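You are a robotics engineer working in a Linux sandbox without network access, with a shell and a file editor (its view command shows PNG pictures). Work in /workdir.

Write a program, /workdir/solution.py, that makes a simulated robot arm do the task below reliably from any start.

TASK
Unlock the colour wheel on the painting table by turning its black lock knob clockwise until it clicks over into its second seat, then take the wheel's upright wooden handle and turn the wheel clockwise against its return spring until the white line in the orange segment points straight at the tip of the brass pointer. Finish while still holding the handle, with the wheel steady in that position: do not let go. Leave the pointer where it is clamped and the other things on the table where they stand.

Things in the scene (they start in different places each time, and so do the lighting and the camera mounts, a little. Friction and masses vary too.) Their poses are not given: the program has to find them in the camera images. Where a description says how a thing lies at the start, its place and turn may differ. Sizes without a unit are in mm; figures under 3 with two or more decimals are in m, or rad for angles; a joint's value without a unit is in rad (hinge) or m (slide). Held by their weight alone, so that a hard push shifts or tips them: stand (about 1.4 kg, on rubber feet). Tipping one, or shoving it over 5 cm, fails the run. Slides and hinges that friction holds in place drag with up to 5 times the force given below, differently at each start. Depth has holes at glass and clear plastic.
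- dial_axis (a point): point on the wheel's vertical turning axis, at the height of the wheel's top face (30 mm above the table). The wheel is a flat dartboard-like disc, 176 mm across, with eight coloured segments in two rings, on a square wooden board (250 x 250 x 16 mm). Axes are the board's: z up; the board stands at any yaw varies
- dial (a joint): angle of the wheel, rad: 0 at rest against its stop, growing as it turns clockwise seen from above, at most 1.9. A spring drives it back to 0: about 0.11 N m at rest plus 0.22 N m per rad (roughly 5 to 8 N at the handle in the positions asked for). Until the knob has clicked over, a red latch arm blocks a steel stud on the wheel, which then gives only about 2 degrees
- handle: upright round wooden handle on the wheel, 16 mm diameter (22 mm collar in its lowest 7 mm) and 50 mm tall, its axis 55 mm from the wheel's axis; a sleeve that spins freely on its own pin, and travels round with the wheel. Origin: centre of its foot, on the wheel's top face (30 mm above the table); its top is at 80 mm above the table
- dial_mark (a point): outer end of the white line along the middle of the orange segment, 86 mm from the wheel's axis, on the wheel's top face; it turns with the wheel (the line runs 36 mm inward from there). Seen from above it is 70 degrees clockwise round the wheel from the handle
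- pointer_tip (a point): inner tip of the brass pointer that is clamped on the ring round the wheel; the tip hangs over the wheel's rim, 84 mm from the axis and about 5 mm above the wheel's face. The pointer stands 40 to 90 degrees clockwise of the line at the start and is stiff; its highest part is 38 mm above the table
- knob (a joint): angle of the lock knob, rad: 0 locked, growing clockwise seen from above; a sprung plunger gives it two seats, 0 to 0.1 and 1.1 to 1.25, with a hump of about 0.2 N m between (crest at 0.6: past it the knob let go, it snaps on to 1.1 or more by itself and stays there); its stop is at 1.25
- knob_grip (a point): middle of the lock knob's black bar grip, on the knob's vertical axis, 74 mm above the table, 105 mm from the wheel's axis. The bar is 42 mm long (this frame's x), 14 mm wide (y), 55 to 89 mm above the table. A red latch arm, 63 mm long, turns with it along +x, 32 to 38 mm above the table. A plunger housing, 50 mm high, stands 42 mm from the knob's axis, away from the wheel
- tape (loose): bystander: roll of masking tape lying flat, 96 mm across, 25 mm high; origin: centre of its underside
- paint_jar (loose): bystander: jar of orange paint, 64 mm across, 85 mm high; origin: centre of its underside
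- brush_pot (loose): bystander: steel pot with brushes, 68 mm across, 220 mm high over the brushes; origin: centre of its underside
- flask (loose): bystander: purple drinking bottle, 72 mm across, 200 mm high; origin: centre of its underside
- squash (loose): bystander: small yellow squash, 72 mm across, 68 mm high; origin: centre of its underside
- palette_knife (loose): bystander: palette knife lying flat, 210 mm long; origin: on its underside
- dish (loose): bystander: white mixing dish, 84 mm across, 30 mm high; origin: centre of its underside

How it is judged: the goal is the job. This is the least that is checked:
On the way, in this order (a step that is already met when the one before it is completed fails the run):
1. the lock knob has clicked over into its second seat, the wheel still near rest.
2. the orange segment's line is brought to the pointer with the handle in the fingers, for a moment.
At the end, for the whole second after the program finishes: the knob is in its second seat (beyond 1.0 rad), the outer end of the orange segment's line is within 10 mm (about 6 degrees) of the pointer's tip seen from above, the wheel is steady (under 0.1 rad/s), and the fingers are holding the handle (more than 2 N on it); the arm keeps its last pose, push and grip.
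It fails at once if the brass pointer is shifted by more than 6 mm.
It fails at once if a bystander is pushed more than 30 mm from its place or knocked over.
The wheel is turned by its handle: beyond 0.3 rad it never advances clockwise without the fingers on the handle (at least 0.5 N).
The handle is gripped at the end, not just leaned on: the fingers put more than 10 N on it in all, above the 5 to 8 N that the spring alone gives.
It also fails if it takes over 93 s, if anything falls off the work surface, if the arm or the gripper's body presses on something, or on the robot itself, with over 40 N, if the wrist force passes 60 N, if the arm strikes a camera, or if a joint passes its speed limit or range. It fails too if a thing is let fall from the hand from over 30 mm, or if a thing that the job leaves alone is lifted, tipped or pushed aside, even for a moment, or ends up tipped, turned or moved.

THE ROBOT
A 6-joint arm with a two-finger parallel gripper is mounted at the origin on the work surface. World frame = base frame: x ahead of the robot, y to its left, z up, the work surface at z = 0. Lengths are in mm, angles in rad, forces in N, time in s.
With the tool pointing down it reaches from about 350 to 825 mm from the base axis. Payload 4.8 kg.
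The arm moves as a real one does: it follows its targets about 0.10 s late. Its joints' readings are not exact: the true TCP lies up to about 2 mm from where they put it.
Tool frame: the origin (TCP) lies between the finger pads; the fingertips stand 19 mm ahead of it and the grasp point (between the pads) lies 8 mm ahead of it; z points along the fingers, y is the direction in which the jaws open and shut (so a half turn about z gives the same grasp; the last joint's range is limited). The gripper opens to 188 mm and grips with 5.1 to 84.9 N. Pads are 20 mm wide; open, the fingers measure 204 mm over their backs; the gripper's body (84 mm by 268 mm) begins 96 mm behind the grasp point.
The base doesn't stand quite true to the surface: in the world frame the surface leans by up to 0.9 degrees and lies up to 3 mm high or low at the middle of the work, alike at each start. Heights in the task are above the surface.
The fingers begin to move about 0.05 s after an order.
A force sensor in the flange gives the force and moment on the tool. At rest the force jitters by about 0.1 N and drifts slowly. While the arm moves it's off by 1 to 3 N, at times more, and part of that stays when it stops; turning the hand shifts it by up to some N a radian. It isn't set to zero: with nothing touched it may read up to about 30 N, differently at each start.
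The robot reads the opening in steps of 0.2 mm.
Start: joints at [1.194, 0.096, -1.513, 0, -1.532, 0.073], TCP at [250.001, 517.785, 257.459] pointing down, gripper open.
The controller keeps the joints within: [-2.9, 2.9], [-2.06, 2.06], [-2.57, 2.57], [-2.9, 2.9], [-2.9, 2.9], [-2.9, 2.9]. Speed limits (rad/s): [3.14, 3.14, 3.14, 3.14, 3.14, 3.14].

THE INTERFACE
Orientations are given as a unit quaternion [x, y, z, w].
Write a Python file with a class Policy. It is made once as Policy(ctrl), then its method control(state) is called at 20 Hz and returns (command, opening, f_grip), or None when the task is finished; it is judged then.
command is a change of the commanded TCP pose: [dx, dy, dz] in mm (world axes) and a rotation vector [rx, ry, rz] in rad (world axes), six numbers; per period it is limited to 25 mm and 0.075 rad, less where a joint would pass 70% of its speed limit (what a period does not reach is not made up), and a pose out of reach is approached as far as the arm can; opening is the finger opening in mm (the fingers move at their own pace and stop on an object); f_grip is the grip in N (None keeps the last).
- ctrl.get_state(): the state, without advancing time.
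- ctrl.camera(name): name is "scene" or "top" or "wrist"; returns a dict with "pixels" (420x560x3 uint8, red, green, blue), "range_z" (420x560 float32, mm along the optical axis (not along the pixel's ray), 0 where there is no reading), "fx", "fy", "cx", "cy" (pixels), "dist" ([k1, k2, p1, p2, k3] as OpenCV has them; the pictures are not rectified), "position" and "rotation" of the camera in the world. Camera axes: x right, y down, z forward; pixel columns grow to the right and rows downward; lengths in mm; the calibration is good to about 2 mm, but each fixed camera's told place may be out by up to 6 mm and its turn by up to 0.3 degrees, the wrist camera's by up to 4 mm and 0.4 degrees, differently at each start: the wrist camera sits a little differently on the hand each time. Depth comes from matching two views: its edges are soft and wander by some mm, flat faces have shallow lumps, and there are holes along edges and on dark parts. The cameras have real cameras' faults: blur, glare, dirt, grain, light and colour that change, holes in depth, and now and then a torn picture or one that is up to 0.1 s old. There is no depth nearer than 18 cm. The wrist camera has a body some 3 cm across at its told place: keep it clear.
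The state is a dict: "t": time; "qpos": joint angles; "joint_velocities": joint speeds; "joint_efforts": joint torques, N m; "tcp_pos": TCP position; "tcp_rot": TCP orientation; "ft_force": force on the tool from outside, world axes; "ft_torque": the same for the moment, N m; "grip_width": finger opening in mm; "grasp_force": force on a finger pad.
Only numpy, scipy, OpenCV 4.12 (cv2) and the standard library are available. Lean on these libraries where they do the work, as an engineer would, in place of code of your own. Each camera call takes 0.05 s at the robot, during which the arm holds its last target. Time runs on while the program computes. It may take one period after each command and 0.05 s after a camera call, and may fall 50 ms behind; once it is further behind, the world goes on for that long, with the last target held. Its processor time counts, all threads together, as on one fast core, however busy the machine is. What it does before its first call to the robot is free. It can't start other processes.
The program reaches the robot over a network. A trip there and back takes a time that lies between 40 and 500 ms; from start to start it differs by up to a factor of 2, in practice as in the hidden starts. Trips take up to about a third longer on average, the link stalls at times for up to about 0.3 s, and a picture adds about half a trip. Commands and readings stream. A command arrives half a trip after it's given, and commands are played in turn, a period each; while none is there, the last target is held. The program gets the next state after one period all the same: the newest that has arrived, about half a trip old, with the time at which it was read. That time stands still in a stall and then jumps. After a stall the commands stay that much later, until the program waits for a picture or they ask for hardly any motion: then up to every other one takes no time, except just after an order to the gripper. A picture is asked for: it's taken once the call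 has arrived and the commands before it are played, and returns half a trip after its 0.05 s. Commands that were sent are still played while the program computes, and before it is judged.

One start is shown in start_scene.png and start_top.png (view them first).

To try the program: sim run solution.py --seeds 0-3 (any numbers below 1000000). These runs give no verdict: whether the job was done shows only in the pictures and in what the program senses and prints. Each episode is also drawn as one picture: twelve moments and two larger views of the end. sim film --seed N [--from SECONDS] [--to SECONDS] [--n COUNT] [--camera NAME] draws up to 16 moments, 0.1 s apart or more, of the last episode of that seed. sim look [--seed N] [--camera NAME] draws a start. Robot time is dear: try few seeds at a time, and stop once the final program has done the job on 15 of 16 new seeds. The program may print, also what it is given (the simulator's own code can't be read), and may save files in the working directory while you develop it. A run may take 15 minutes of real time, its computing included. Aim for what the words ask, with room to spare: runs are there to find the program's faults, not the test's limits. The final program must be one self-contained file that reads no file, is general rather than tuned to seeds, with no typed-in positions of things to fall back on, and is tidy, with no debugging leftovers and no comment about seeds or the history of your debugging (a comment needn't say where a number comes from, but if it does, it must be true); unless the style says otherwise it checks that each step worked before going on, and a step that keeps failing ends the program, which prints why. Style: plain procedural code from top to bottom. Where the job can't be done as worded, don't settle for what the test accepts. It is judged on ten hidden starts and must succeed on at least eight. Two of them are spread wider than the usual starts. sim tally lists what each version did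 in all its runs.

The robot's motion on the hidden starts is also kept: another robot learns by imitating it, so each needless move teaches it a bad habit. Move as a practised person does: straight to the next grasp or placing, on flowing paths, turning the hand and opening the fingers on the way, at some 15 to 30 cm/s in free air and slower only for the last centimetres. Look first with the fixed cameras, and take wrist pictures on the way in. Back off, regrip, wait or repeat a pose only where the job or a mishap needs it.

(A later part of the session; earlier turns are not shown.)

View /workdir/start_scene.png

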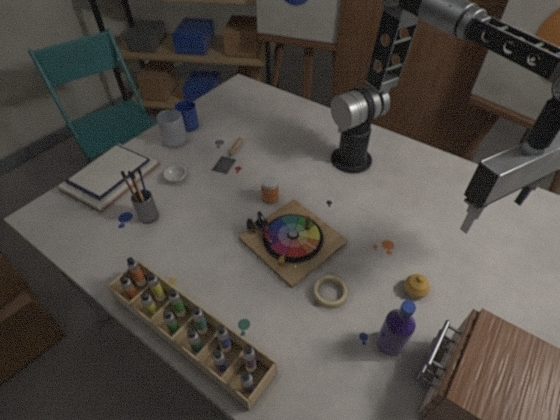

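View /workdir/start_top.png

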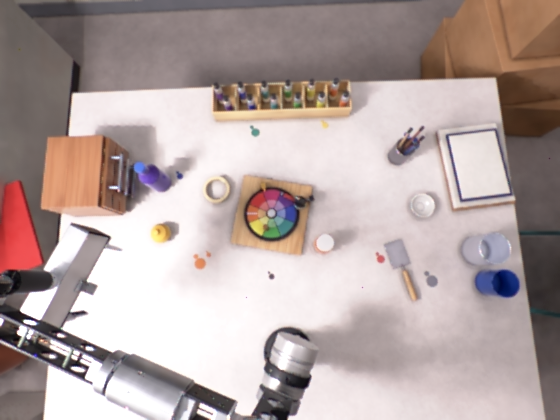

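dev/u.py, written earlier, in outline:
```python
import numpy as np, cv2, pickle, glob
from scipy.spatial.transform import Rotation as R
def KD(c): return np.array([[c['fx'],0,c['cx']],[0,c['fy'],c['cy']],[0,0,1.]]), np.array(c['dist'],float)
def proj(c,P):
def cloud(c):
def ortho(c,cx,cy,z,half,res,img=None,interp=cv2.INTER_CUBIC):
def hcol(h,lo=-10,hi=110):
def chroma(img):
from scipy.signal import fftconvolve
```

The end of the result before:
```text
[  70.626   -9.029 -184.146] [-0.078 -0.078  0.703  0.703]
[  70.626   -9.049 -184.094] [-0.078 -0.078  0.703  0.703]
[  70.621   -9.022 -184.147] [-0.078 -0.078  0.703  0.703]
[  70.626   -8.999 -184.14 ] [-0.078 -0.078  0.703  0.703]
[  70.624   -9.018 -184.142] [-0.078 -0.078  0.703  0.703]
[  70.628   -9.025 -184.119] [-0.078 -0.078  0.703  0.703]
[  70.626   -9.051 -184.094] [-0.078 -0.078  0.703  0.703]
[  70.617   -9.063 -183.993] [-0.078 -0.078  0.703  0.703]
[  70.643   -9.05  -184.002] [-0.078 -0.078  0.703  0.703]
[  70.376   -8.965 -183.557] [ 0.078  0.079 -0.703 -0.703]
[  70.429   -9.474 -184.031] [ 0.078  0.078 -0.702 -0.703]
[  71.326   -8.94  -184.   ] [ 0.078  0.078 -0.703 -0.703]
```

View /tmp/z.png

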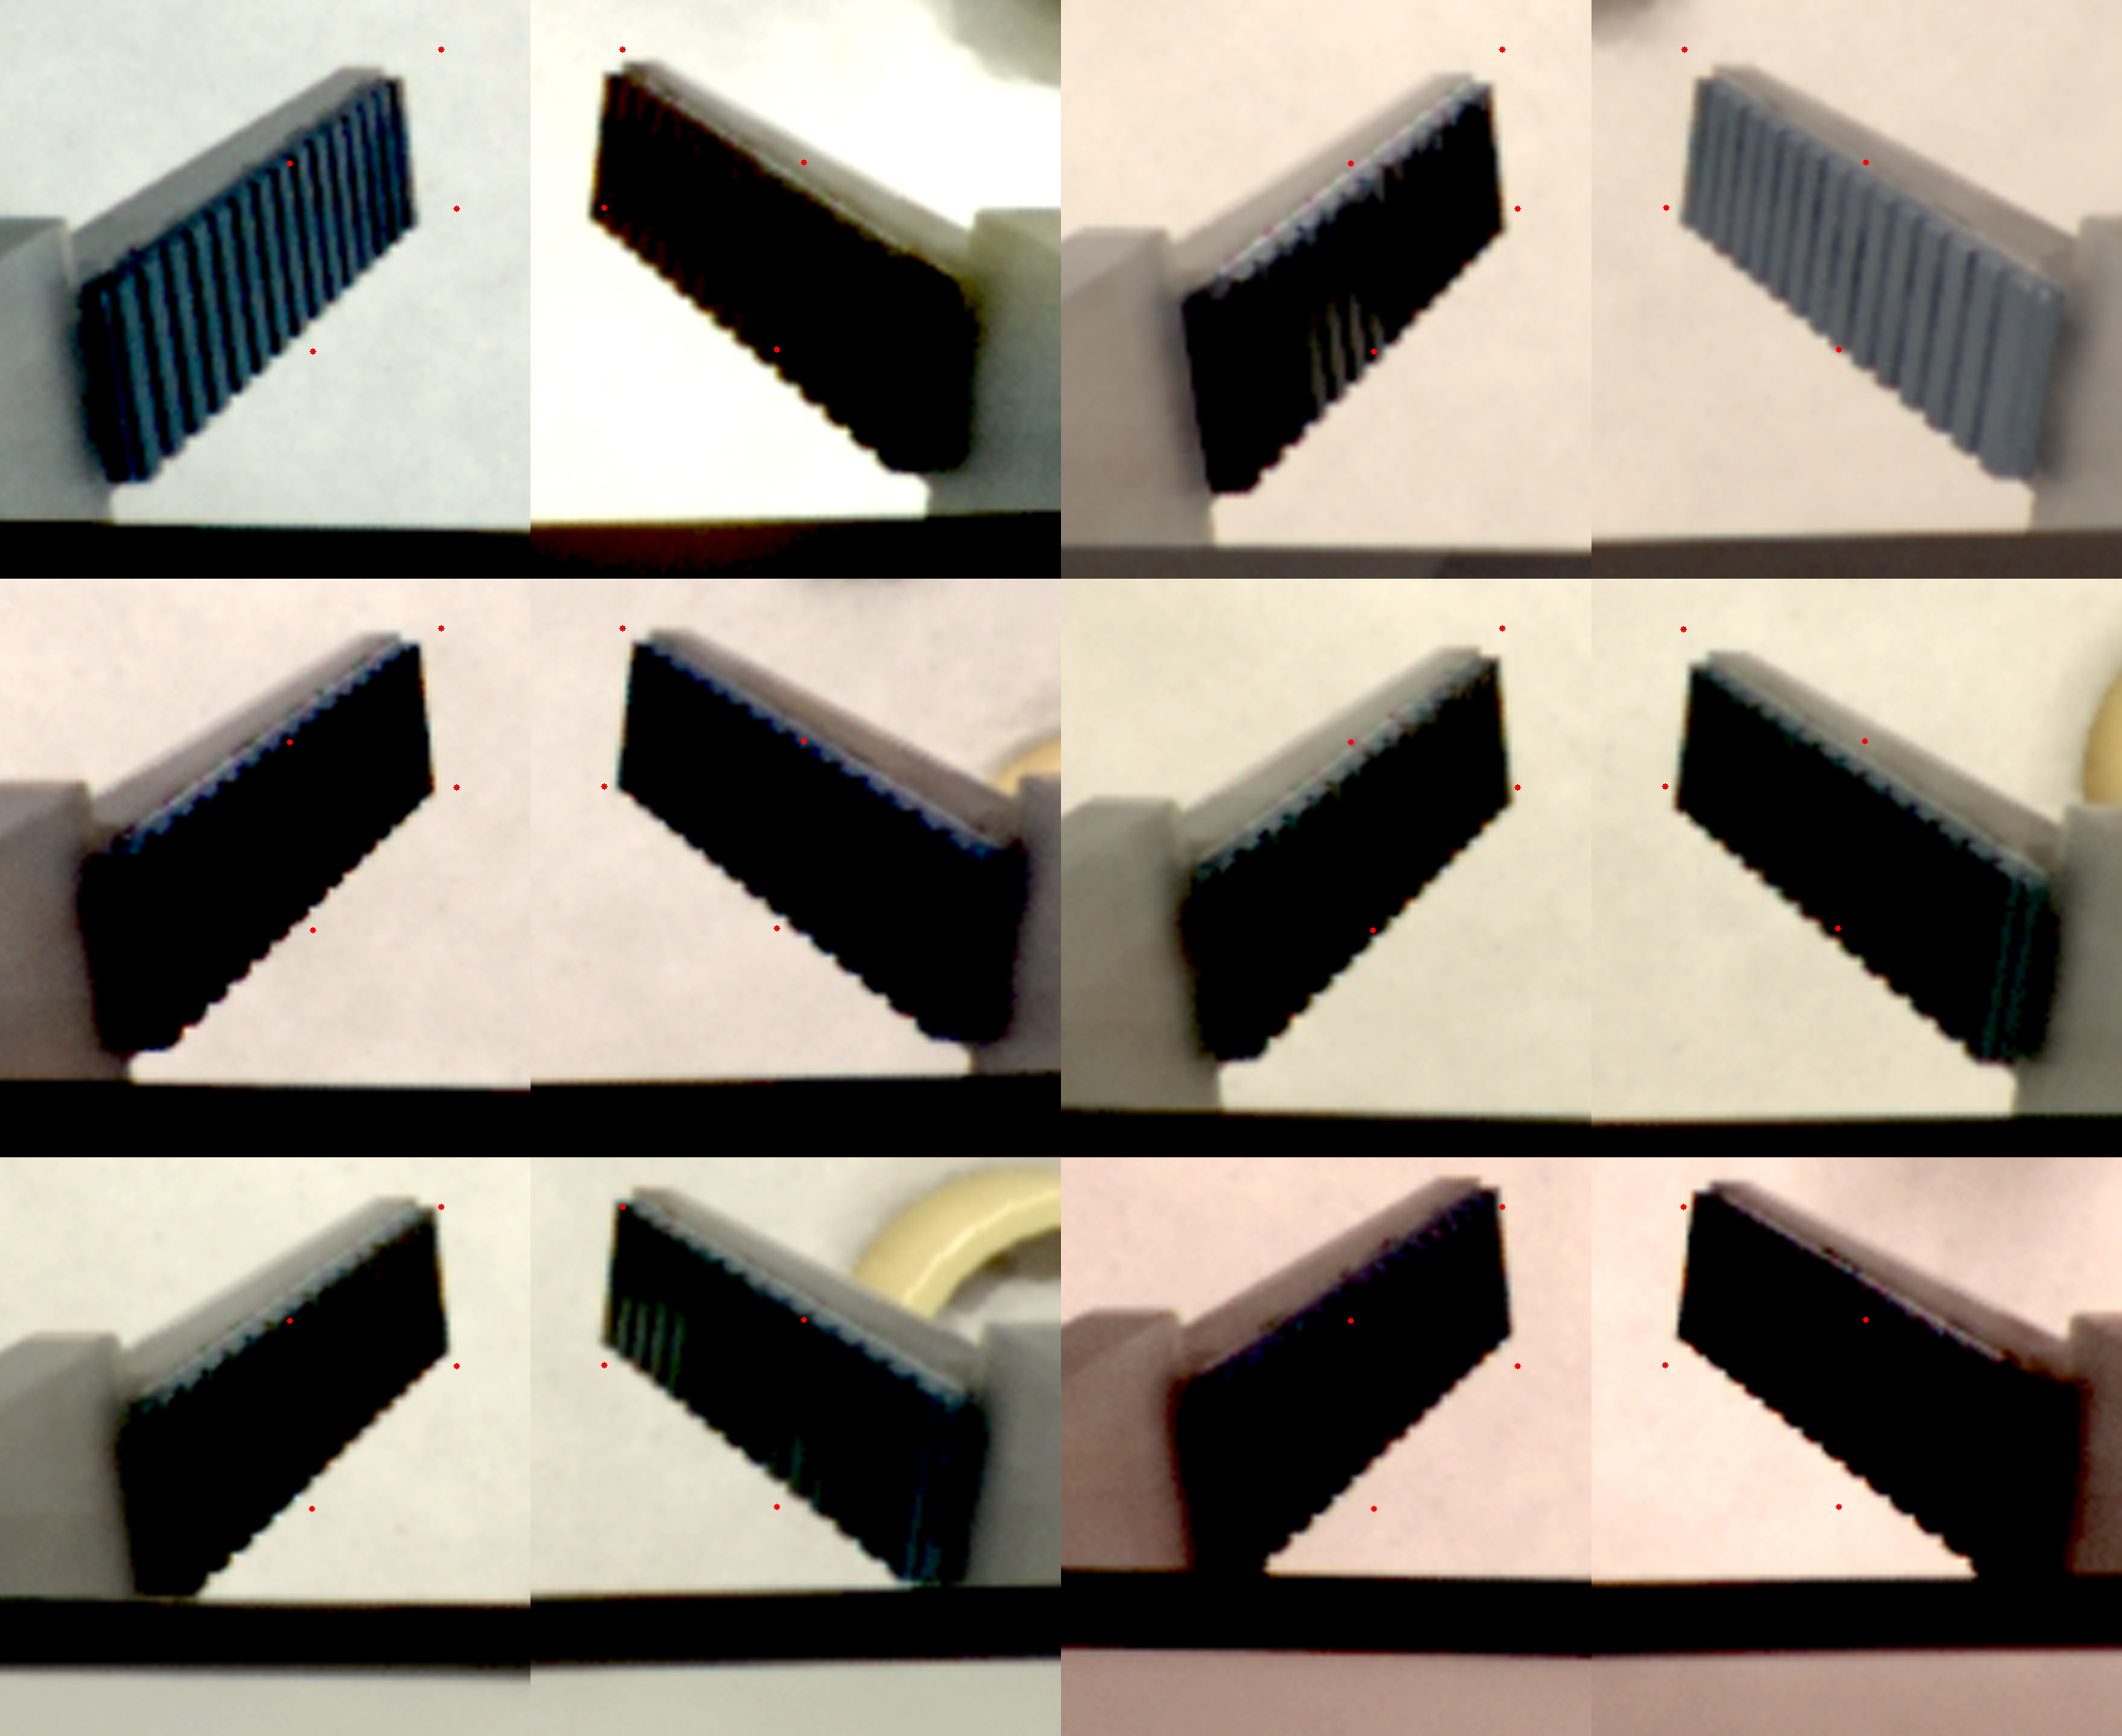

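```bash
cd /workdir/dev; cat > v3.py <<'E'
from u import *
rows=[]
for f in sorted(glob.glob('../data/hov*')):
    d=pickle.load(open(f,'rb'));c=d['w'][2][0]
    x,y,a,_,_=coarse(c); print(x,y,np.degrees(a))
    P=cloud(c);h=P[...,2].astype(np.float32);h[c['range_z']==0]=-100
    rows.append(np.vstack([ortho(c,x,y,30,140,.4)[...,::-1],hcol(ortho(c,x,y,30,140,.4,h,cv2.INTER_NEAREST),10,95)]))
cv2.imwrite('/tmp/z.png',np.hstack(rows))
E
python3 v3.py
```

View /tmp/z.png

```text
502.0 62.0 60.00921219171693
506.0 -22.0 29.31798000517827
618.0 130.0 71.96753464988991
```

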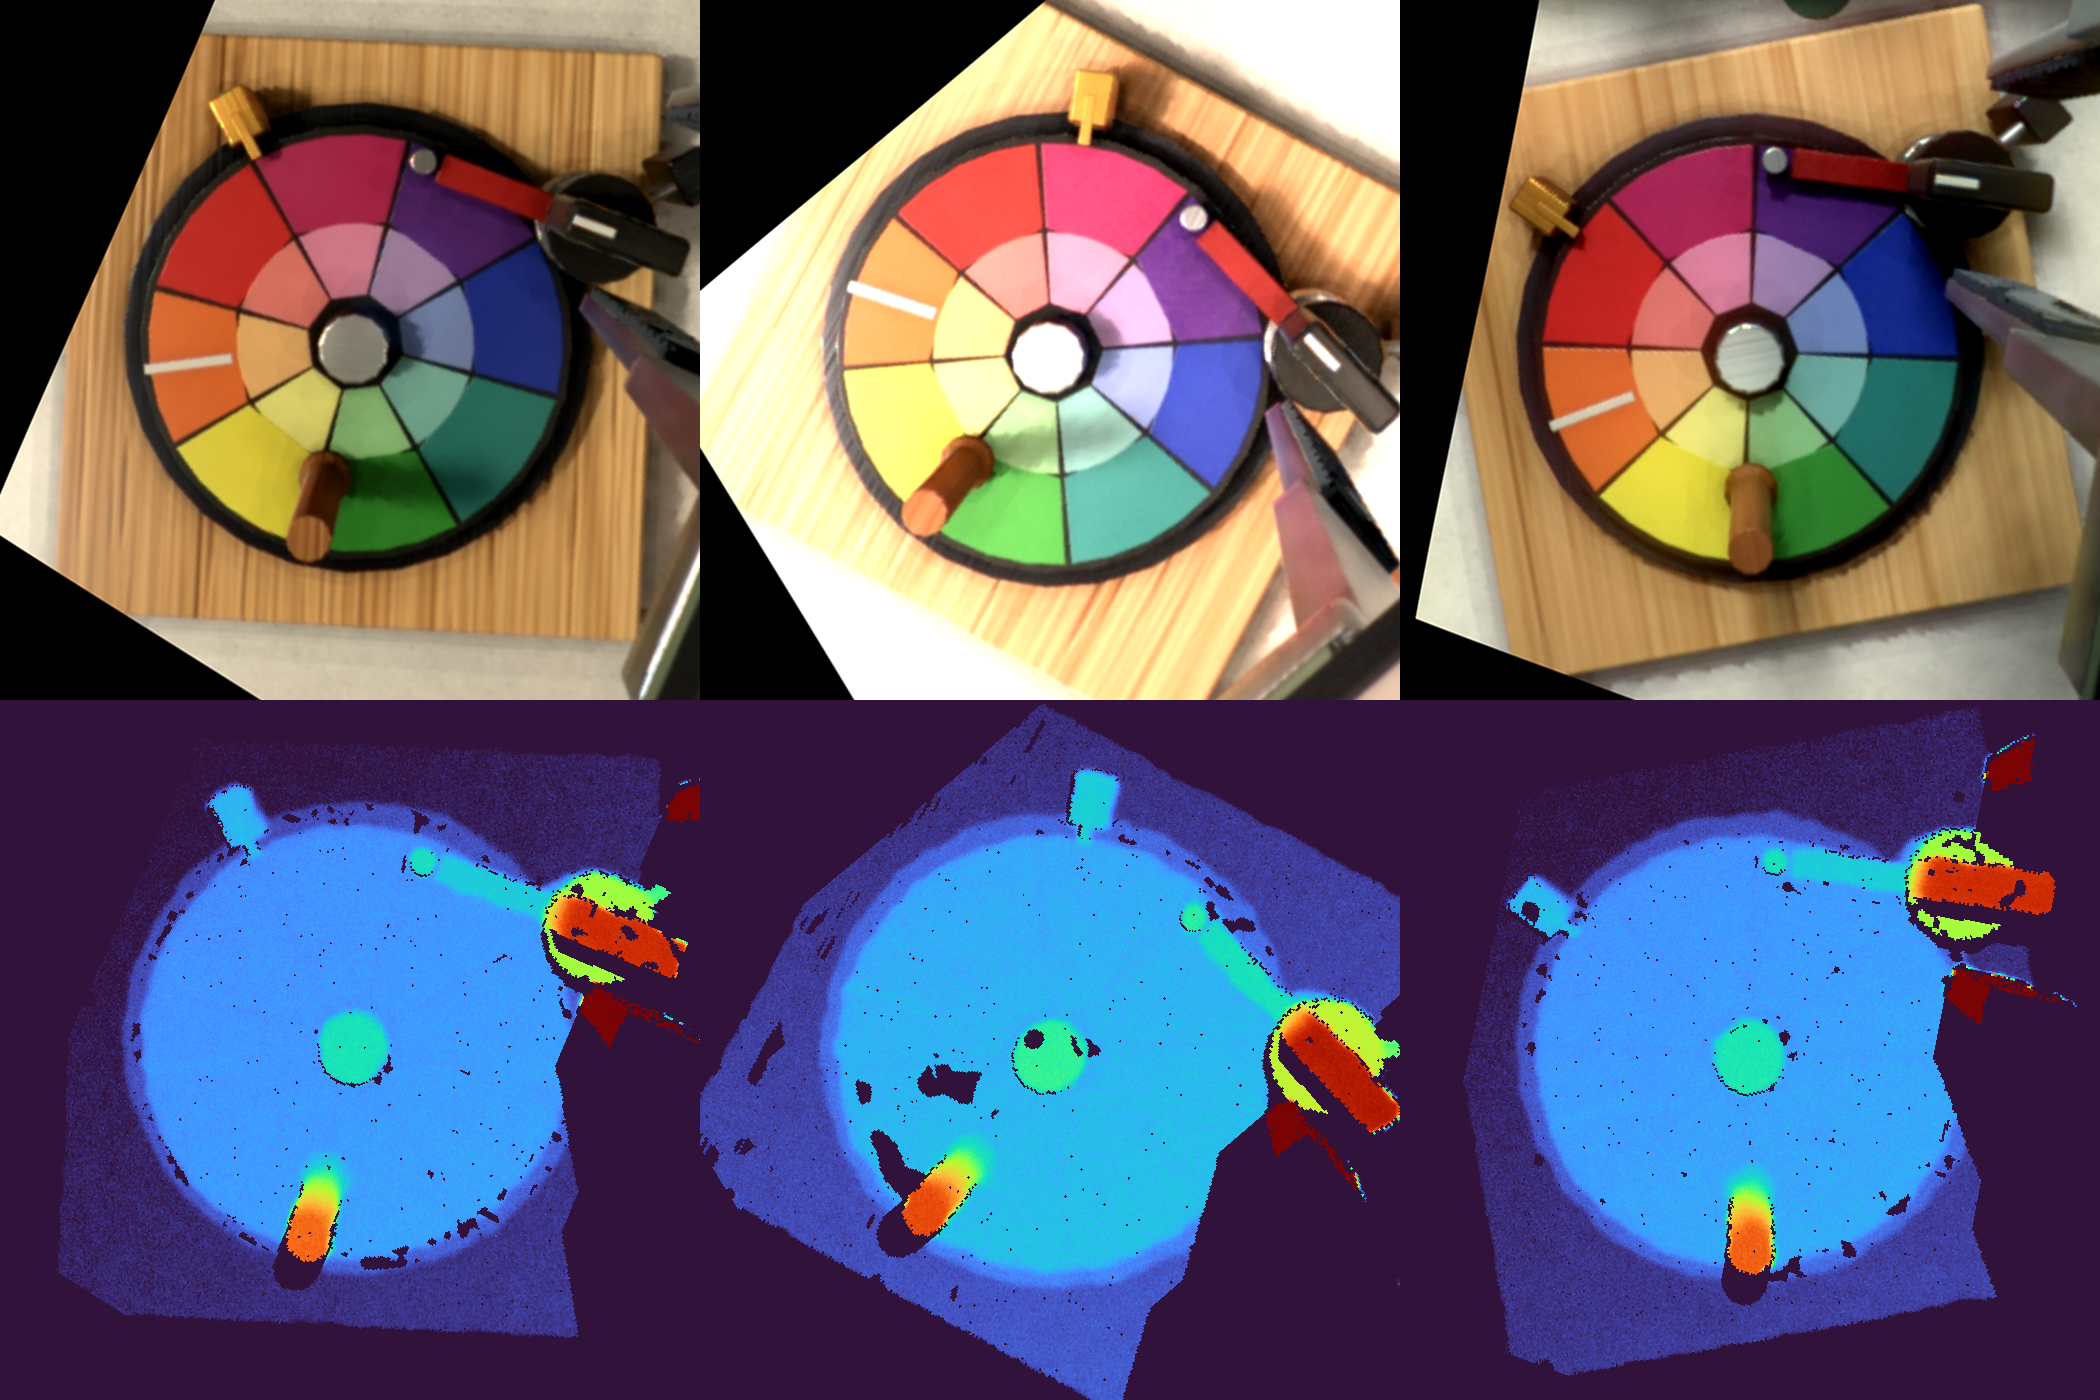

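```bash
cd /workdir/dev; cat > fit.py <<'E'
from u import *
from scipy.optimize import least_squares
from scipy.ndimage import gaussian_filter1d
def sample(c,P,img=None):
    uv=proj(c,P).astype(np.float32)
    return cv2.remap(c['pixels'].astype(np.float32) if img is None else img,uv[...,0],uv[...,1],cv2.INTER_LINEAR)
def polar(r,a,z=0):
    r,a,z=np.broadcast_arrays(r,a,z); return np.stack([r*np.cos(a),r*np.sin(a),z],-1).astype(float)
def peak(resp,offs):
    i=np.clip(resp.argmax(1),1,len(offs)-2); k=np.arange(len(i))
    a,b,c=resp[k,i-1],resp[k,i],resp[k,i+1]
    return offs[i]+np.clip(.5*(a-c)/np.minimum(a-2*b+c,-1e-6),-1,1)*(offs[1]-offs[0]),b
def plane(c,x,y):
    P=cloud(c)[c['range_z']>0]; r=np.hypot(P[:,0]-x,P[:,1]-y); P=P[(r>22)&(r<75)]
    P=P[abs(P[:,2]-np.median(P[:,2]))<4]
    A=np.c_[P[:,0]-x,P[:,1]-y,np.ones(len(P))]; k=np.ones(len(P),bool)
    for _ in range(3):
        w=np.linalg.lstsq(A[k],P[k,2],rcond=None)[0]; k=abs(A@w-P[:,2])<1.2
    return w
def fitwheel(c,x,y,a,RIM=84.):
    w=plane(c,x,y); n=np.array([-w[0],-w[1],1]); n/=np.linalg.norm(n)
    tilt=R.align_vectors([n],[[0,0,1]])[0]
    C=np.array([x,y,w[2]]); 
    sa=np.radians(22.5+45*np.arange(8)); rr=np.arange(22,81,3.)
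    A,Rr=np.meshgrid(sa,rr); ps=polar(Rr.ravel(),A.ravel()); ns=polar(1,A.ravel()+np.pi/2)
    ra=np.radians(np.arange(0,360,3.)+1.5); pr=polar(RIM,ra); nr=polar(1,ra)
    P=np.r_[ps,pr]; N=np.r_[ns,nr]; m=len(ps); s=1
    V=np.log(c['pixels'].max(-1).astype(np.float32)+10)
    for reach in (8,3,2):
        F=tilt*R.from_euler('z',a); offs=np.arange(-reach-2,reach+2.01,.25)
        Q=(s*P[:,None]+offs[None,:,None]*N[:,None])@F.as_matrix().T+C
        v=sample(c,Q,V)
        resp=np.r_[gaussian_filter1d(v[:m],2.5,order=2)*4,-gaussian_filter1d(v[m:],2,order=1)]
        d,st=peak(resp[:,8:-8],offs[8:-8]); ok=st>0.015
        J=np.c_[N[:,0],N[:,1],P[:,0]*N[:,1]-P[:,1]*N[:,0],(P*N).sum(1)]
        r=least_squares(lambda q:J[ok]@q-d[ok],np.zeros(4),jac=lambda q:J[ok],loss='cauchy',f_scale=reach/8,x_scale=[1,1,.02,.02])
        q=r.x; C=C+F.apply([q[0],q[1],0]); a+=q[2]; s+=q[3]
    return C,a,s,w,(abs(r.fun)<.5).sum()/len(P),np.median(abs(r.fun)),tilt*R.from_euler('z',a)
if __name__=='__main__':
  np.set_printoptions(suppress=True,precision=2,linewidth=200)
  for f in sorted(glob.glob('../data/hov*')):
    d=pickle.load(open(f,'rb'))
    print(coarse(d['top'])[:3])
    for c,st in d['w'][1:]:
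        x,y,a,_,_=coarse(c)
        C,a2,s,w,fr,md,F=fitwheel(c,x,y,a+np.radians(33))
        print(C,np.degrees([a2,a2-a]),round(s,4),np.degrees(w[:2]),fr.round(2),md.round(2))
E
python3 fit.py
```

```text
(np.float64(506.0), np.float64(62.0), np.float64(1.014251278560603))
[504.59  60.11  26.88] [97.39 37.45] 1.0017 [-0.72 -0.59] 0.89 0.11
[504.5   60.26  26.88] [97.41 37.4 ] 1.0009 [-0.74 -0.57] 0.89 0.09
[502.85  62.17  26.93] [97.38 39.75] 1.0004 [-0.92 -0.65] 0.62 0.1
[503.13  61.97  27.12] [97.4  38.55] 1.0011 [-0.84 -0.7 ] 0.88 0.08
[503.98  64.33  27.12] [97.41 39.94] 1.0001 [-1.04 -0.6 ] 0.81 0.11
(np.float64(510.0), np.float64(-22.0), np.float64(0.5544346671947431))
[505.01 -23.07  30.76] [71.82 42.64] 0.9992 [-1.18 -0.23] 0.85 0.11
[505.31 -23.16  30.64] [71.85 42.53] 0.9982 [-1.17 -0.29] 0.86 0.1
[507.83 -25.59  30.76] [62.85 34.7 ] 1.0045 [-0.79 -0.22] 0.14 0.73
[506.38 -21.12  30.  ] [71.84 41.33] 0.9993 [-0.79 -0.19] 0.84 0.11
[507.85 -20.67  30.25] [71.82 38.16] 0.9983 [-0.55 -0.38] 0.77 0.14
(np.float64(614.0), np.float64(138.0), np.float64(1.2240745082307398))
[616.78 130.22  27.86] [110.58  38.88] 0.9971 [-0.96 -0.69] 0.86 0.11
[616.88 130.34  27.65] [110.58  38.61] 0.9968 [-0.97 -0.62] 0.86 0.09
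[618.76 133.96  27.85] [110.57  39.24] 0.9974 [-0.98 -0.44] 0.64 0.12
[618.74 134.88  27.32] [110.58  38.02] 0.9969 [-1.   -0.47] 0.83 0.09
[622.95 134.59  27.55] [110.59  39.83] 0.9966 [-0.85 -0.41] 0.8 0.08
```

```bash
cd /workdir/dev; cat > fing.py <<'E'
from fit import *
def moved(c,Rt,q):
    c=dict(c); c['position']=c['position']+Rt.apply(q[:3]); c['rotation']=(R.from_rotvec(Rt.apply(q[3:]))*R.from_quat(c['rotation'])).as_quat(); return c
MP=np.array([70.63,-9.03,-184.0])
def fingers(c,st,HX=9.,ZT=16.,dW=0):
    Rt=R.from_quat(st['tcp_rot']); h=st['grip_width']/2+dW
    t=np.arange(-6,6.1,1.); z=np.arange(-12,12.1,2.)
    P=np.concatenate([np.r_[np.c_[t,0*t+s*h,0*t+ZT],np.c_[0*z-HX,0*z+s*h,z]] for s in(-1,1)])
    T=np.concatenate([np.r_[np.tile([1,0,0],(len(t),1)),np.tile([0,0,1],(len(z),1))]]*2)
    O=np.concatenate([np.r_[np.tile([0,0,1],(len(t),1)),np.tile([-1,0,0],(len(z),1))]]*2)
    W=lambda P:Rt.apply(P)+st['tcp_pos']
    uv=proj(c,W(P)); tn=proj(c,W(P+T))-uv; n=np.c_[-tn[:,1],tn[:,0]]; n/=np.linalg.norm(n,axis=1)[:,None]
    n*=np.sign(((proj(c,W(P+O))-uv)*n).sum(1))[:,None]
    V=c['pixels'].astype(np.float32).mean(-1); V/=np.median(V[230:300,180:400])
    q=np.zeros(6); sig=np.r_[[2]*3,[.003]*3]
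    for reach in (14,5,3):
        uv=proj(moved(c,Rt,q),W(P)); offs=np.arange(-reach-2,reach+2.01,.25)
        S=(uv[:,None]+offs[None,:,None]*n[:,None]).astype(np.float32)
        v=cv2.remap(V,S[...,0],S[...,1],cv2.INTER_LINEAR)
        dd,s_=peak(gaussian_filter1d(v,3,order=1)[:,8:-8],offs[8:-8]); tg=uv+dd[:,None]*n
        r=least_squares(lambda q:np.r_[((proj(moved(c,Rt,q),W(P))-tg)*n).sum(1),q/sig*.5],q,loss='soft_l1',f_scale=.7,x_scale=sig); q=r.x
    return q,np.sqrt(np.mean(r.fun[:-6]**2)),np.mean(abs(r.fun[:-6])<.7)
def wheel(c):
    x,y,a,_,_=coarse(c); return max((fitwheel(c,x,y,a+np.radians(k)) for k in (34,39,44)),key=lambda r:r[4])
if __name__=='__main__':
  np.set_printoptions(suppress=True,precision=2,linewidth=200)
  for f in sorted(glob.glob('../data/start*')):
    d=pickle.load(open(f,'rb')); q,e,fr=fingers(d['wrist'],d['state']); print(q[:3],np.degrees(q[3:]),e.round(2),fr)
  for f in sorted(glob.glob('../data/hov*')):
    d=pickle.load(open(f,'rb')); c0,s0=d['w'][0]
    q,e,fr=fingers(c0,s0); print(q[:3],np.degrees(q[3:]),e.round(2),fr)
    M=R.from_quat(s0['tcp_rot']).inv()*R.from_quat(c0['rotation'])
    A=[];b=[]
    for c,st in d['w'][1:]:
        Rt=R.from_quat(c['rotation'])*M.inv()
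        C,a2,s,w,fr,md,F=wheel(moved(c,Rt,q))
        print(C,np.degrees([a2]),round(s,4),np.degrees(w[:2]),fr.round(2),md.round(2))
        A.append(np.c_[np.eye(2),Rt.as_matrix()[:2,:2]]); b.append(C[:2])
    A=np.concatenate(A);b=np.concatenate(b);x=np.linalg.lstsq(A,b,rcond=None)[0]; print('  centre, tool-frame bias',x,'res',A@x-b)
E
python3 fing.py
```

```text
[1.05 3.06 0.18] [-0.15  0.05  0.13] 0.17 1.0
[ 1.56 -0.09  0.7 ] [-0.1   0.06  0.25] 0.18 1.0
[-0.55  0.66  1.18] [-0.08  0.04  0.12] 0.2 1.0
[ 2.27 -0.1  -1.03] [ 0.07  0.04 -0.17] 0.19 1.0
[-1.28  0.57 -3.29] [-0.11 -0.02  0.25] 0.19 1.0
[-3.11 -0.21 -1.97] [ 0.04 -0.05 -0.09] 0.19 1.0
[ 2.27 -0.1  -1.03] [ 0.07  0.04 -0.17] 0.19 1.0
[505.    62.38  28.01] [97.55] 1.0017 [-0.77 -0.54] 0.89 0.11
[504.95  62.47  28.02] [97.58] 1.001 [-0.78 -0.51] 0.89 0.09
[505.05  62.44  28.01] [97.56] 1.0003 [-0.9  -0.59] 0.62 0.1
[505.64  62.54  28.1 ] [97.57] 1.0011 [-0.81 -0.63] 0.88 0.08
[505.48  62.33  28.09] [97.58] 1.0001 [-0.95 -0.61] 0.81 0.11
  centre, tool-frame bias [505.22  62.23   0.1   -0.27] res [ 0.    0.05  0.05 -0.04  0.25  0.07 -0.34 -0.03  0.03 -0.05]
[ 1.56 -0.08  0.7 ] [-0.1   0.06  0.25] 0.18 1.0
[507.06 -21.92  29.91] [71.57] 0.9992 [-1.06 -0.26] 0.85 0.11
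[507.26 -21.98  29.78] [71.59] 0.9981 [-1.05 -0.32] 0.86 0.1
[507.62 -22.04  29.81] [71.53] 0.999 [-0.8  -0.32] 0.5 0.19
[507.85 -22.06  29.34] [71.58] 0.9995 [-0.76 -0.31] 0.84 0.11
[507.88 -22.49  29.49] [71.57] 0.9984 [-0.64 -0.47] 0.77 0.13
  centre, tool-frame bias [507.39 -22.42   0.14  -0.49] res [ 0.12 -0.03 -0.08  0.02  0.09  0.01 -0.14  0.04  0.01 -0.04]
[1.06 3.05 0.14] [-0.15  0.05  0.12] 0.17 1.0
[620.94 130.97  27.53] [110.46] 0.9971 [-0.81 -0.66] 0.86 0.11
[620.9  131.07  27.32] [110.46] 0.9968 [-0.81 -0.6 ] 0.86 0.09
[621.18 130.93  27.41] [110.45] 0.9974 [-0.89 -0.57] 0.64 0.12
[620.97 131.59  27.28] [110.46] 0.9968 [-0.91 -0.6 ] 0.83 0.09
[621.13 131.12  27.39] [110.46] 0.9966 [-0.92 -0.56] 0.8 0.08
  centre, tool-frame bias [621.09 131.04  -0.01  -0.17] res [-0.02  0.09  0.02 -0.01 -0.15  0.27  0.07 -0.39  0.08  0.03]
```

```bash
cd /workdir/dev; cat > v4.py <<'E'
from fing import *
rows=[]
def patch(c,C,F,x0,y0,z,half=45,res=.2):
    g=np.arange(-half,half,res); X,Y=np.meshgrid(x0+g,y0-g)
    im=sample(c,np.stack([X,Y,0*X+z],-1)@F.as_matrix().T+C); im=(np.clip(im/255,0,1)**.6*255).astype(np.uint8)[...,::-1].copy()
    for k in range(-40,41,10):
        p=int((k+half)/res); cv2.line(im,(p,0),(p,8 if k else 449),(0,255,0),1); cv2.line(im,(0,p),(8 if k else 449,p),(0,255,0),1)
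    return im
np.set_printoptions(suppress=True,precision=2,linewidth=200)
for f in sorted(glob.glob('../data/hov*')):
    d=pickle.load(open(f,'rb')); c0,s0=d['w'][0]
    q,e,fr=fingers(c0,s0); M=R.from_quat(s0['tcp_rot']).inv()*R.from_quat(c0['rotation'])
    for i,(c,st) in enumerate(d['w'][1:]):
        c=moved(c,R.from_quat(c['rotation'])*M.inv(),q); C,a2,s,w,fr,md,F=wheel(c)
        P=(cloud(c)[c['range_z']>0]-C)@F.as_matrix(); r=np.hypot(P[:,0],P[:,1])
        k=P[(P[:,2]>54)&(P[:,2]<64)&(r>80)&(r<135)&(P[:,0]<-40)&(P[:,1]<0)]
        rc=cv2.minAreaRect(k[:,:2].astype(np.float32))
        h=P[(P[:,2]>47)&(P[:,2]<55)&(r>40)&(r<70)&(P[:,1]>20)]
        print('knob',np.array(rc[0]),np.array(rc[1]),round(rc[2],1),round(np.hypot(*rc[0]),1),np.degrees(np.arctan2(rc[0][1],rc[0][0])).round(1),np.median(k[:,2]).round(1),'handle',h.mean(0) if len(h) else None)
        if i==1:
            K=polar(105,np.radians(-150))
            rows.append(np.hstack([patch(c,C,F,K[0],K[1],59),patch(c,C,F,K[0]+30,K[1]-10,8),patch(c,C,F,*polar(55,np.radians(70))[:2],50),patch(c,C,F,*polar(84,np.radians(-65))[:2],6)]))
cv2.imwrite('/tmp/z.png',np.vstack(rows))
E
python3 v4.py
```

View /tmp/z.png

```text
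knob [-97.91 -35.89] [13.65 40.19] 59.4 104.3 -159.9 58.0 handle [18.74 51.21 48.98]
knob [-96.13 -31.65] [23.64 40.31] 64.0 101.2 -161.8 57.9 handle [19.12 51.02 48.98]
knob [-96.59 -37.19] [14.36 37.49] 62.6 103.5 -158.9 58.0 handle None
knob [-98.31 -35.77] [14.   41.95] 61.2 104.6 -160.0 57.9 handle [18.77 51.01 49.04]
knob [-97.8  -36.17] [13.97 40.01] 62.0 104.3 -159.7 58.2 handle [13.02 53.38 48.93]
knob [-97.92 -35.74] [13.18 41.33] 61.3 104.2 -159.9 57.8 handle [18.58 50.52 48.68]
knob [-100.64  -32.42] [22.43 48.91] 44.0 105.7 -162.1 57.8 handle [18.75 50.82 48.87]
knob [-95.4  -38.01] [14.57 34.69] 63.4 102.7 -158.3 57.6 handle None
knob [-97.65 -35.68] [14.25 41.63] 61.6 104.0 -159.9 57.7 handle [18.43 51.   48.93]
knob [-98.21 -36.07] [13.57 41.28] 62.1 104.6 -159.8 57.8 handle [14.61 52.59 48.9 ]
knob [-98.41 -35.09] [13.48 39.84] 62.6 104.5 -160.4 57.6 handle [18.8  51.52 48.85]
knob [-97.64 -34.43] [37.25 66.95] 11.8 103.5 -160.6 57.7 handle [18.8  50.8  48.79]
knob [-103.35  -34.74] [17.79 53.29] 72.5 109.0 -161.4 57.6 handle None
knob [-98.06 -36.05] [14.93 42.23] 64.2 104.5 -159.8 57.8 handle [19.5  50.99 48.82]
knob [-97.91 -35.62] [14.23 41.61] 62.2 104.2 -160.0 57.7 handle [16.14 51.62 48.73]
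```

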